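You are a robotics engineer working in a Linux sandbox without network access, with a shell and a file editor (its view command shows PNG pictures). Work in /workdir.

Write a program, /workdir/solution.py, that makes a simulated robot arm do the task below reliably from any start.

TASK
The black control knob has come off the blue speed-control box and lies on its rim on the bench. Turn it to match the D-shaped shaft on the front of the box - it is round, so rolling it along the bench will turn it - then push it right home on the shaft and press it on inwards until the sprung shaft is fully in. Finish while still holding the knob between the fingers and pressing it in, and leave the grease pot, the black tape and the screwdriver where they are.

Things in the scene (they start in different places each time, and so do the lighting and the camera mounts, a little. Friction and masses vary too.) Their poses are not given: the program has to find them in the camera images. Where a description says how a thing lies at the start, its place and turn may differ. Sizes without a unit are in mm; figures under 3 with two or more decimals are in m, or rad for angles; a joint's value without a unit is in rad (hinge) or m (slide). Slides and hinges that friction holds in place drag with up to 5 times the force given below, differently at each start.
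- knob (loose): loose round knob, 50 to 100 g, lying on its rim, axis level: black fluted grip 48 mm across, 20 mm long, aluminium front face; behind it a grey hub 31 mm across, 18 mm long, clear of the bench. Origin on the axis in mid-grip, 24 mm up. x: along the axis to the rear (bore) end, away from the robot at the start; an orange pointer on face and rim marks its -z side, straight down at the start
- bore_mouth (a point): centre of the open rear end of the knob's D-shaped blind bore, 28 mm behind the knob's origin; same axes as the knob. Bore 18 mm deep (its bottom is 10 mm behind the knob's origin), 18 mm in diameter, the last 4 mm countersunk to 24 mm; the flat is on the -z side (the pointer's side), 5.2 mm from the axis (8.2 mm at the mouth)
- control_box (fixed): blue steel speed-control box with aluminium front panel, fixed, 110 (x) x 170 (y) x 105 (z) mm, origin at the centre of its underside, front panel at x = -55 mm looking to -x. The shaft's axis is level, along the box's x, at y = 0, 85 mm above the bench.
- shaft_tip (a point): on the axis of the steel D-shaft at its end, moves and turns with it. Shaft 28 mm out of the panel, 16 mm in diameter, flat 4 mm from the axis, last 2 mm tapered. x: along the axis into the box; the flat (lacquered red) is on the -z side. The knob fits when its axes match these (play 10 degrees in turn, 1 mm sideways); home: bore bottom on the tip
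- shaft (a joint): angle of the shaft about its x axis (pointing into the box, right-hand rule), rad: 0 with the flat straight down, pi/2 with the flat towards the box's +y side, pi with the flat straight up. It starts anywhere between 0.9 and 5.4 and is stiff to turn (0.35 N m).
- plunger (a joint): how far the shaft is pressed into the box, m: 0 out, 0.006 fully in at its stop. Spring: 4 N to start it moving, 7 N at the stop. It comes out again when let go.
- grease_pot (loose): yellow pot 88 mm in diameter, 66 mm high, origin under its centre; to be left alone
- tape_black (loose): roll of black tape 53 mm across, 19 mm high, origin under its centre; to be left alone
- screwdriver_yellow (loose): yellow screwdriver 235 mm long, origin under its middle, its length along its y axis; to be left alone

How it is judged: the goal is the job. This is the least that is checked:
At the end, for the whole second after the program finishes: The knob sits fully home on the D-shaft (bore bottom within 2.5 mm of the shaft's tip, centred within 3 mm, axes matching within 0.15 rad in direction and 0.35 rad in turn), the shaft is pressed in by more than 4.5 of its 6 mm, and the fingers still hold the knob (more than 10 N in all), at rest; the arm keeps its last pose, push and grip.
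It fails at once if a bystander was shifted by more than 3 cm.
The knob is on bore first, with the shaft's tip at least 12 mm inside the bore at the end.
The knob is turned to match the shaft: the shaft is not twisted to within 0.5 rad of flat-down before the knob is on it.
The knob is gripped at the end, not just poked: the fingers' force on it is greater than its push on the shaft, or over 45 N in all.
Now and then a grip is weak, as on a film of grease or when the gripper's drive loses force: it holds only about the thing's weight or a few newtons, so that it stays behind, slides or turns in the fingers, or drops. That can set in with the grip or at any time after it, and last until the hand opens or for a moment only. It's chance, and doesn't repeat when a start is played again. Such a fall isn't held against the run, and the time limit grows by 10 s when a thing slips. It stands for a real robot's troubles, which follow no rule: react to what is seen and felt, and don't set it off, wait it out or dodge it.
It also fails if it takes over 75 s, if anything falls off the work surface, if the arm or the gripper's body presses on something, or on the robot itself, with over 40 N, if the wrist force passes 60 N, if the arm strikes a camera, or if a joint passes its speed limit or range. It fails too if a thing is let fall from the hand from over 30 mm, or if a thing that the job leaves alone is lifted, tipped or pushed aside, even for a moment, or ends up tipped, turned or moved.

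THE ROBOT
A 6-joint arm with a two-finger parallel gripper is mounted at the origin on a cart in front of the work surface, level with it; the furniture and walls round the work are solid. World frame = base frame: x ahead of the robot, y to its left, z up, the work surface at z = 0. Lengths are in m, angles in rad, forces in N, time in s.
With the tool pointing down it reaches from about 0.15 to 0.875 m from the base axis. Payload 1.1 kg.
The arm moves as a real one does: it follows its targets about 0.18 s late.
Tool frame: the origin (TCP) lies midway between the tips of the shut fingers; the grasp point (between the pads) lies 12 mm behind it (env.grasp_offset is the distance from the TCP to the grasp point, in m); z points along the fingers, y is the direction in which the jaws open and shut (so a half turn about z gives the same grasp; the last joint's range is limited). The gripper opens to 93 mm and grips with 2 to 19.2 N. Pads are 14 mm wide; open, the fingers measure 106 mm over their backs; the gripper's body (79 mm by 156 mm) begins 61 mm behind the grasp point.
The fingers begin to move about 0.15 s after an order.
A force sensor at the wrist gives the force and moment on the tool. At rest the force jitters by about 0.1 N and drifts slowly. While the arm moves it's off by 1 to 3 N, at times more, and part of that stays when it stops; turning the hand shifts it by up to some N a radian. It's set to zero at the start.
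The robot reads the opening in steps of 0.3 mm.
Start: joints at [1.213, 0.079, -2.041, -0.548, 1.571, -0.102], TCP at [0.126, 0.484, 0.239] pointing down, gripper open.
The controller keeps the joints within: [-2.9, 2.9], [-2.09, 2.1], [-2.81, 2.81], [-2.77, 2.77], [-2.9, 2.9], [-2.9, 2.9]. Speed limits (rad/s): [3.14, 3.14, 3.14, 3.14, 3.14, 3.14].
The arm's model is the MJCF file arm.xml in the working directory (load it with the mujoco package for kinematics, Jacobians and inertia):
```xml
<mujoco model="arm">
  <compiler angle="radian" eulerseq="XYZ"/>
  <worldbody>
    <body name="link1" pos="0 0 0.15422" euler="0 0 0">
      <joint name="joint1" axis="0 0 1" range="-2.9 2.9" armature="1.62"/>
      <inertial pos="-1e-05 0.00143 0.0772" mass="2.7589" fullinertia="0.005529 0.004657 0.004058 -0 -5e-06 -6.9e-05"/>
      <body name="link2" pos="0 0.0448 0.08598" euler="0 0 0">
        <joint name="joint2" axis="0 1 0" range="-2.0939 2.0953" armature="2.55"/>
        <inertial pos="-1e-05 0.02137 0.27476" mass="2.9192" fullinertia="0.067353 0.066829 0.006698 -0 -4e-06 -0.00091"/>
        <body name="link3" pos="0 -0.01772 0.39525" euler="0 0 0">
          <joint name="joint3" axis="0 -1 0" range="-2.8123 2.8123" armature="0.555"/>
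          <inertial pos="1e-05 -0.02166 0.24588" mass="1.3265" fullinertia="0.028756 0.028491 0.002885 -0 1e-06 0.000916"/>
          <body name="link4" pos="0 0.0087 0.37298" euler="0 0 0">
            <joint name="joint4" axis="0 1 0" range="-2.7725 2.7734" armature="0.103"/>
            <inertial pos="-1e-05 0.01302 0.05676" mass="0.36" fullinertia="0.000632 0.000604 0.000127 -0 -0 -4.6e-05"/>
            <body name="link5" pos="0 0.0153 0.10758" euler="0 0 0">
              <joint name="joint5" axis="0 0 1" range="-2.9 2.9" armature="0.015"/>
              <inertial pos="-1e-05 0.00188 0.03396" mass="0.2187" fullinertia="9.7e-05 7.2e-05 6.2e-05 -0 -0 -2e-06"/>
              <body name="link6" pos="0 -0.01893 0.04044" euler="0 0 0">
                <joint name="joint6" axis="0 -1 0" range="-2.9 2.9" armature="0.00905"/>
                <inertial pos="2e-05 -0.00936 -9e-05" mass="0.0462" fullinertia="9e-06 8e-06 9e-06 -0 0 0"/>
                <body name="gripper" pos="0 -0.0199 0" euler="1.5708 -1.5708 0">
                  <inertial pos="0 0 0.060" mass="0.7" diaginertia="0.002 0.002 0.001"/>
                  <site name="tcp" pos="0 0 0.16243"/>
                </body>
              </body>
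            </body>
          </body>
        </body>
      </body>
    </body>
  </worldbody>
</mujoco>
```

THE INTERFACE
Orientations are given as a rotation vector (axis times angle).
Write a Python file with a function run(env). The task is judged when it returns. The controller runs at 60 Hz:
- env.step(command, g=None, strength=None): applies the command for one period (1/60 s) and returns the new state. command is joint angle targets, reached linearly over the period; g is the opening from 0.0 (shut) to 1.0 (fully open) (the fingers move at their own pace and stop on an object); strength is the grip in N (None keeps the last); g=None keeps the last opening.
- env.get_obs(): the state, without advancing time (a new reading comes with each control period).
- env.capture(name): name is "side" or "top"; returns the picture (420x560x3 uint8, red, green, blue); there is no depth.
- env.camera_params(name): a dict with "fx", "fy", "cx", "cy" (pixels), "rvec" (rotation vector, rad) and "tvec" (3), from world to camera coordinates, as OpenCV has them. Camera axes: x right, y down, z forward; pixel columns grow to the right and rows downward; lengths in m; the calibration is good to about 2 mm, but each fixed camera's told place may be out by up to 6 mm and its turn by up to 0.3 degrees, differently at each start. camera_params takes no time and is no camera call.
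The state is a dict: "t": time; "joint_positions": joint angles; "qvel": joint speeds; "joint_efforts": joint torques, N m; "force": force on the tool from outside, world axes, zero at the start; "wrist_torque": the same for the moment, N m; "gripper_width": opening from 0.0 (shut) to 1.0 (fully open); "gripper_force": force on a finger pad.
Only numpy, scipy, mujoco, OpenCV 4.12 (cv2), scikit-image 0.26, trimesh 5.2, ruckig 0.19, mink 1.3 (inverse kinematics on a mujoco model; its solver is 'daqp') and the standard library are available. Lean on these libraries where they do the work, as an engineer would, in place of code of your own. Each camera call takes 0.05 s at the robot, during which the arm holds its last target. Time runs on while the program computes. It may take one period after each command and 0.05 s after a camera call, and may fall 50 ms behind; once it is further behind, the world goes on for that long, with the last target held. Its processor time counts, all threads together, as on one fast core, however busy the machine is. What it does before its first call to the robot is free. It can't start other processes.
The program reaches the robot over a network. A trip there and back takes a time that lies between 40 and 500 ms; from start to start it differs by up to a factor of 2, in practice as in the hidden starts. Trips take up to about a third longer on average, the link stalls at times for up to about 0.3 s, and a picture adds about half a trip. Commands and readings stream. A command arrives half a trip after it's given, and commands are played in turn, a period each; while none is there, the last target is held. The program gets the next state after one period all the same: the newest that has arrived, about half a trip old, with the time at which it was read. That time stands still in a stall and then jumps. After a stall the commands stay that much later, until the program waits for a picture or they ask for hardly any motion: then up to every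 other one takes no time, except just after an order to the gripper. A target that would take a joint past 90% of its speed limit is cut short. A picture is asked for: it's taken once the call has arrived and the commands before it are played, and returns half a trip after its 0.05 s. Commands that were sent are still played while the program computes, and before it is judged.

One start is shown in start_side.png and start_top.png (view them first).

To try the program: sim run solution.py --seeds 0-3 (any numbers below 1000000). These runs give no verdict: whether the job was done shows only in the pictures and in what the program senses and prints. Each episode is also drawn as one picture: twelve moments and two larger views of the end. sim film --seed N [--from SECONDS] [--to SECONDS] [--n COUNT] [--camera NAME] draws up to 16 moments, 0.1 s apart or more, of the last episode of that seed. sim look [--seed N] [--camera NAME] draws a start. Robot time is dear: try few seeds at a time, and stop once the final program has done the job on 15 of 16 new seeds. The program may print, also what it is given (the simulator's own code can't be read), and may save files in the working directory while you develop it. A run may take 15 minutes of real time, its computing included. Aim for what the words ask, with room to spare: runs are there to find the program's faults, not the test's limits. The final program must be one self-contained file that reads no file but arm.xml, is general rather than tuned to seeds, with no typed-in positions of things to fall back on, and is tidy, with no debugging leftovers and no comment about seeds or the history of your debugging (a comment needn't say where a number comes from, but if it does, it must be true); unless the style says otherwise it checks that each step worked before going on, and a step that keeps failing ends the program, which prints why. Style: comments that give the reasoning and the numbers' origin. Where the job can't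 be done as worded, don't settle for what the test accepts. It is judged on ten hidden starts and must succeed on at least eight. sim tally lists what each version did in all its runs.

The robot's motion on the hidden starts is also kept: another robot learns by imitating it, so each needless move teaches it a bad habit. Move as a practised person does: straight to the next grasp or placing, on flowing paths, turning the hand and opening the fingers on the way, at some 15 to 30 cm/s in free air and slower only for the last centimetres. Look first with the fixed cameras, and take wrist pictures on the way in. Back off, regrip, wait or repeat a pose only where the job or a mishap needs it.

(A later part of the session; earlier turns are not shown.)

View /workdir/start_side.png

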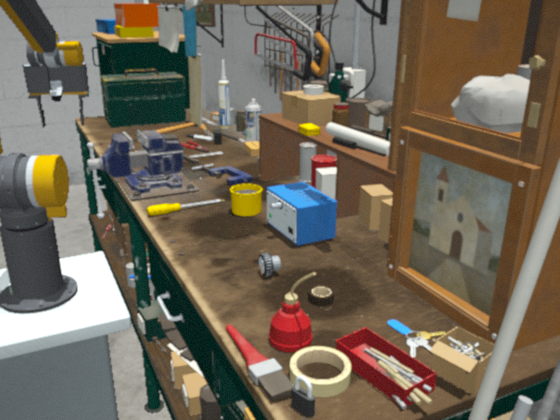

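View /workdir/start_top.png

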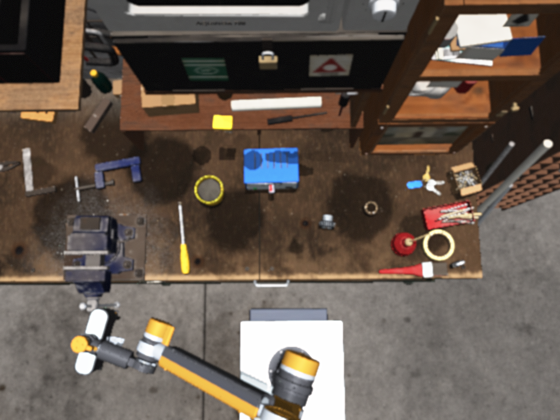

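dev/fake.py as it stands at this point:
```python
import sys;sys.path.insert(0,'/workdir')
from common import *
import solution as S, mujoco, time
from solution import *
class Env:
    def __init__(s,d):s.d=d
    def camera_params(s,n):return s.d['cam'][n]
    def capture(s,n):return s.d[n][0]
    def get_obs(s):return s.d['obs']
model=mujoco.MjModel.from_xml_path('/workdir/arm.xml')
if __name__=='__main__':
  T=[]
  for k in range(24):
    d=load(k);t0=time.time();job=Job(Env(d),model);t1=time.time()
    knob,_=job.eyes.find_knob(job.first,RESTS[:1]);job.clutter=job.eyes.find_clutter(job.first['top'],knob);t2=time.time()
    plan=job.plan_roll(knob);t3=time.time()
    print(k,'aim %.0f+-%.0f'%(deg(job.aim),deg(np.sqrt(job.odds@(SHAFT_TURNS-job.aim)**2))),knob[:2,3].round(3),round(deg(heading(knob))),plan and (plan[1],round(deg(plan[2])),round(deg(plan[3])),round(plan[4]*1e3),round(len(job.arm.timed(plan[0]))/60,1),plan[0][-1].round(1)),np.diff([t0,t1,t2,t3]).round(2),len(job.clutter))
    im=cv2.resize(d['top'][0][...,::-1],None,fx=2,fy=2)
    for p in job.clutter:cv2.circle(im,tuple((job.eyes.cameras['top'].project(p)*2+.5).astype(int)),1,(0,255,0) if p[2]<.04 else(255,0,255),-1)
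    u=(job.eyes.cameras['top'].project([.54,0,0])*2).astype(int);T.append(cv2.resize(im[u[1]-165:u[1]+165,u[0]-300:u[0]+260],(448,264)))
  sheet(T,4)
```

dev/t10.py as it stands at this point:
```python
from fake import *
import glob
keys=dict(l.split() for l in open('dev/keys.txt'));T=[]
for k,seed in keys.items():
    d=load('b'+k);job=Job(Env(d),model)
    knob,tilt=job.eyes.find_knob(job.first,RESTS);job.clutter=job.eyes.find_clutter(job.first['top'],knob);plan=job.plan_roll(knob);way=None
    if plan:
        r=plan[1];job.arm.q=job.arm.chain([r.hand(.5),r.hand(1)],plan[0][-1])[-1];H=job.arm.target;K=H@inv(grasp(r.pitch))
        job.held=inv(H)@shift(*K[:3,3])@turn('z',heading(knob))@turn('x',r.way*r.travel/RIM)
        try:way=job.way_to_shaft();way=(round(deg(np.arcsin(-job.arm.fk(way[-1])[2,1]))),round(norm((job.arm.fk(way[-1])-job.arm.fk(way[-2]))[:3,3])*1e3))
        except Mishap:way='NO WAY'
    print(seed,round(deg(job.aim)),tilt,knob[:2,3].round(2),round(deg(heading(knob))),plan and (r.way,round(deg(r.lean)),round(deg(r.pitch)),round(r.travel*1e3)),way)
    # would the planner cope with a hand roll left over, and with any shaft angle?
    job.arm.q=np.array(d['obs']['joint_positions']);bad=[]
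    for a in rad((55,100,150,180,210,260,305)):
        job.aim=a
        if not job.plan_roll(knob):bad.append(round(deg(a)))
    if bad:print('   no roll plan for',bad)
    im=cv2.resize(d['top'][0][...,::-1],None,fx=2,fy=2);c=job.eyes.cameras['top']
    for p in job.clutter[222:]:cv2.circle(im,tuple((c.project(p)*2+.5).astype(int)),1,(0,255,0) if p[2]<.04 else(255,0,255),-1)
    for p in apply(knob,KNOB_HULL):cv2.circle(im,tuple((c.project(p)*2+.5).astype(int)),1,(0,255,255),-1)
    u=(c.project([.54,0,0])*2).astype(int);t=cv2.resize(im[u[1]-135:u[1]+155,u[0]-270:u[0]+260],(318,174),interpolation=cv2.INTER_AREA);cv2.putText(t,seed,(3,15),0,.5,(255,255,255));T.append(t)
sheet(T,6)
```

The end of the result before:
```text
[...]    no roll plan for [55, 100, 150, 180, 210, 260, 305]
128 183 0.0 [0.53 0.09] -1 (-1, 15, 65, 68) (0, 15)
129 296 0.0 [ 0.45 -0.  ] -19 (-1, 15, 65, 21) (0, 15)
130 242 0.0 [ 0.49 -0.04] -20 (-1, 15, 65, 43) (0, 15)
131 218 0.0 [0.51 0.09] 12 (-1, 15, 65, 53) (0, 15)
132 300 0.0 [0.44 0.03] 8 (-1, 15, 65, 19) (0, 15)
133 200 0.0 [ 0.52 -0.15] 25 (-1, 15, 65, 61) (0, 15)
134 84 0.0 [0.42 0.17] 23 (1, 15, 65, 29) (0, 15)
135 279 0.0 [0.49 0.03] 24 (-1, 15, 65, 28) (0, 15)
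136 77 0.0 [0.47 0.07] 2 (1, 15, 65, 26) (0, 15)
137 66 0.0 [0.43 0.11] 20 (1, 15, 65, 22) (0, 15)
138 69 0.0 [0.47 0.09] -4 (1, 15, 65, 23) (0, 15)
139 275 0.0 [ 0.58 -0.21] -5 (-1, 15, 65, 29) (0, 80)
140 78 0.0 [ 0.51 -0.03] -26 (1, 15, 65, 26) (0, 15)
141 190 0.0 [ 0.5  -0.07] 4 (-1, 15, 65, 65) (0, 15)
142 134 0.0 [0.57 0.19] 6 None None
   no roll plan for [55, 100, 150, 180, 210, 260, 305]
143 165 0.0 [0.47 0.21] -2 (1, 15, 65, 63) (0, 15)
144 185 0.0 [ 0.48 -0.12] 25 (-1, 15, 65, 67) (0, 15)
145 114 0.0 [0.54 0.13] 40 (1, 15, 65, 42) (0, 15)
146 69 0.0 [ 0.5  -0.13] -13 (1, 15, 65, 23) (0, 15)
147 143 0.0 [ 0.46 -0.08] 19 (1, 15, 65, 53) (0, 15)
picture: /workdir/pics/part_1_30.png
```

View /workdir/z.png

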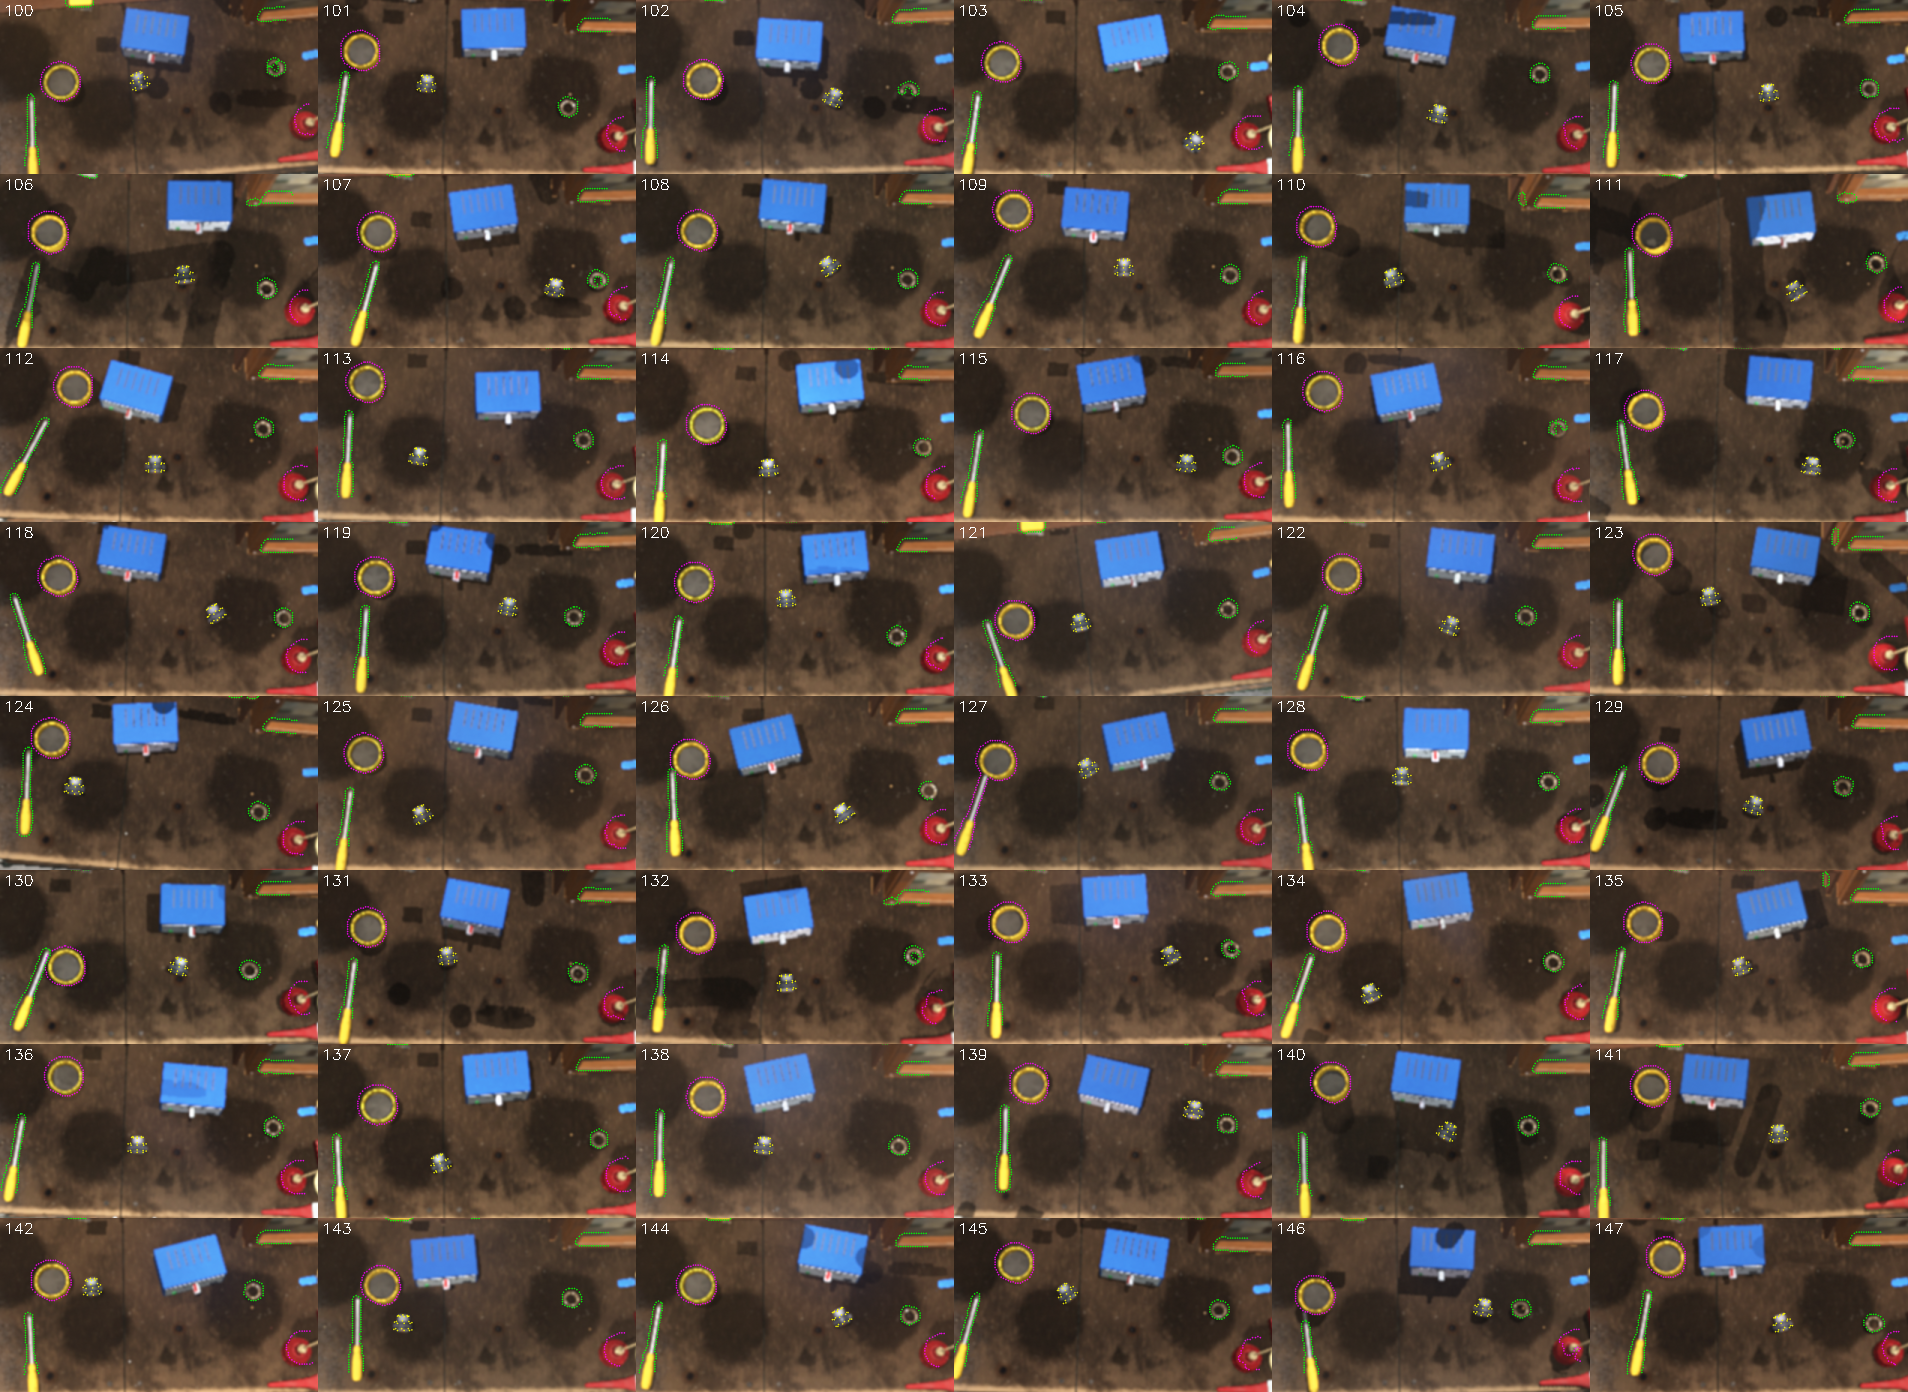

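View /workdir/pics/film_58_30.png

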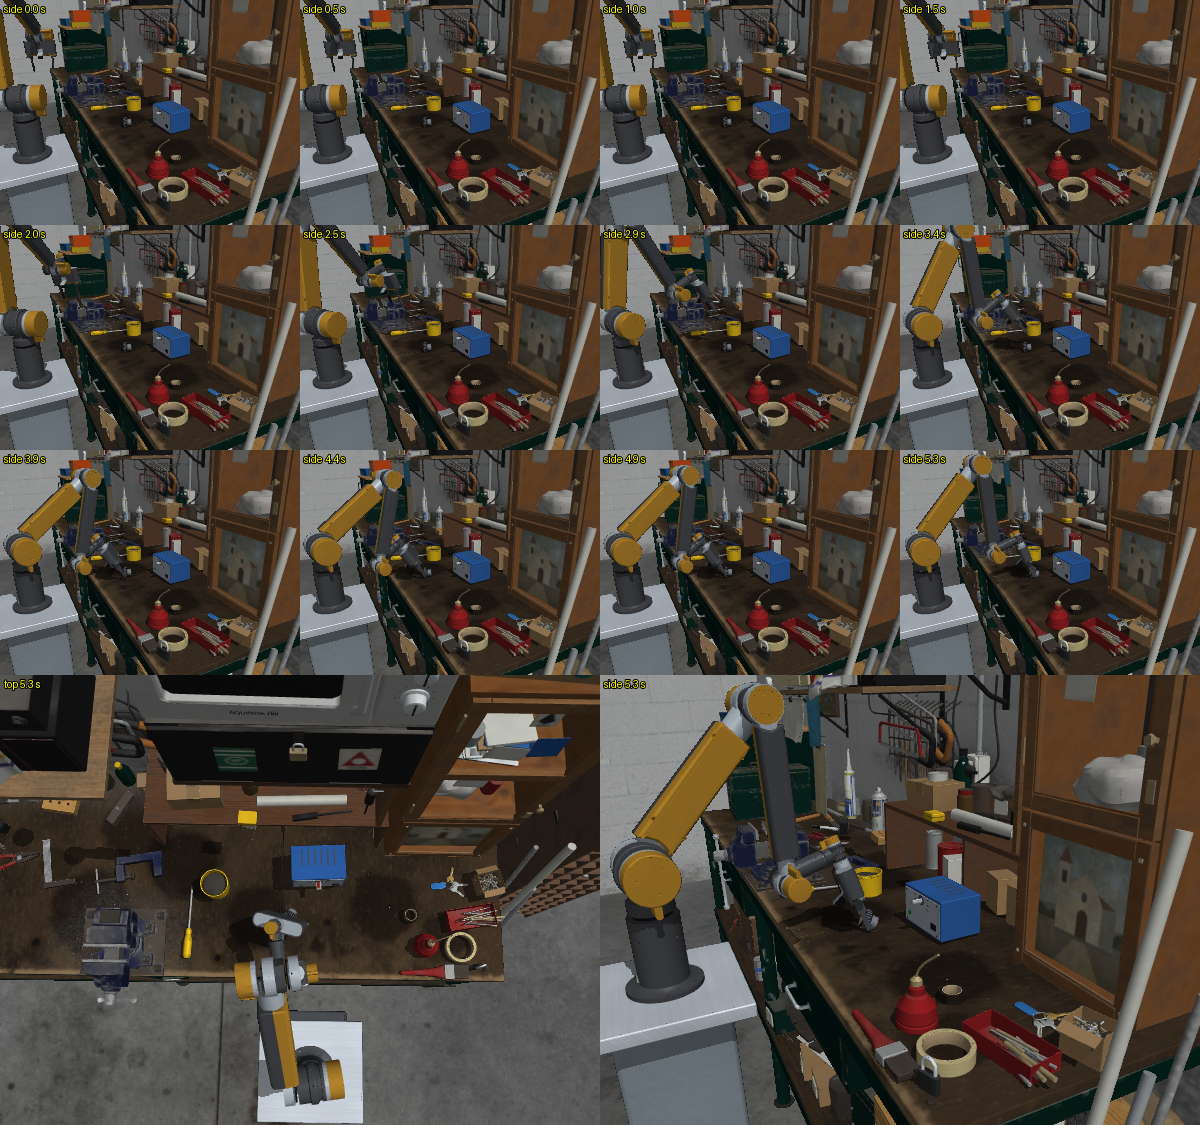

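```bash
cd /workdir; cat > dev/t11.py <<'E'
from fake import *
keys={v:k for k,v in (l.split() for l in open('dev/keys.txt'))};T=[];D=[]
for seed,k in list(keys.items())+[(str(i),None) for i in range(24)]:
    d=load('b'+k if k else seed);job=Job(Env(d),model)
    knob,tilt=job.eyes.find_knob(job.first,RESTS[:1]);cl=job.eyes.find_clutter(job.first['top'],knob)
    k2,_=job.eyes.find_knob({'top':job.first['top']},RESTS[:1])
    dd=norm(cl[:,:2]-knob[:2,3],axis=1);D.append([dd[cl[:,2]==h].min(initial=1) for h in(.105,.066,.03,.15)]+[deg(heading(knob)-np.arctan2(knob[1,3],knob[0,3]))/1e3,deg(heading(knob))/1e3,*knob[:2,3]])
    if norm((k2-knob)[:3,3])>.0018 or abs(heading(k2)-heading(knob))>.07:print(seed,((k2-knob)[:3,3]*1e3).round(1),deg(heading(k2)-heading(knob)).round())
    if seed in('103','107','115','117','127','142','146','139'):
        for n,im in job.first.items():
            c=job.eyes.cameras[n];u=c.project(knob[:3,3]).round();r=45 if n=='top' else 25;f=450//(2*r);t=crop(im,u,r,f,cv2.INTER_CUBIC)
            for Q in apply(knob,KNOB_HULL):cv2.circle(t,tuple(((c.project(Q)-u+r+.5)*f).astype(int)),2,(0,255,0),-1)
            cv2.putText(t,seed,(3,15),0,.5,(255,255,255));T.append(t)
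sheet(T,4);D=np.sort(D,0)*1e3;print(D[:5].round(),D[-3:].round())
E
export OMP_NUM_THREADS=1 OPENBLAS_NUM_THREADS=1; python dev/t11.py
```

View /workdir/z.png

```text
103 [-0.9  2.4 -0. ] 5.0
104 [-0.7 -2.2  0. ] 2.0
110 [-0.8  1.7  0. ] -2.0
113 [ 2.  -0.4  0. ] 2.0
124 [ 0.6 -2.2  0. ] -1.0
132 [-0.  -1.7  0. ] -5.0
139 [-0.  -2.8  0. ] -2.0
144 [ 1.5 -1.6  0. ] 3.0
[[  57.   52.   70.  100.  -83. -110.  377. -207.]
 [  66.   59.   79.  126.  -32.  -26.  407. -195.]
 [  69.   62.   92.  133.  -31.  -26.  418. -193.]
 [  72.   86.   94.  160.  -26.  -25.  420. -185.]
 [  74.   88.  100.  162.  -25.  -20.  423. -160.]] [[227. 443. 303. 525.  47.  39. 559. 214.]
 [242. 447. 313. 531.  49.  40. 567. 224.]
 [251. 487. 324. 550.  49.  44. 577. 237.]]
```

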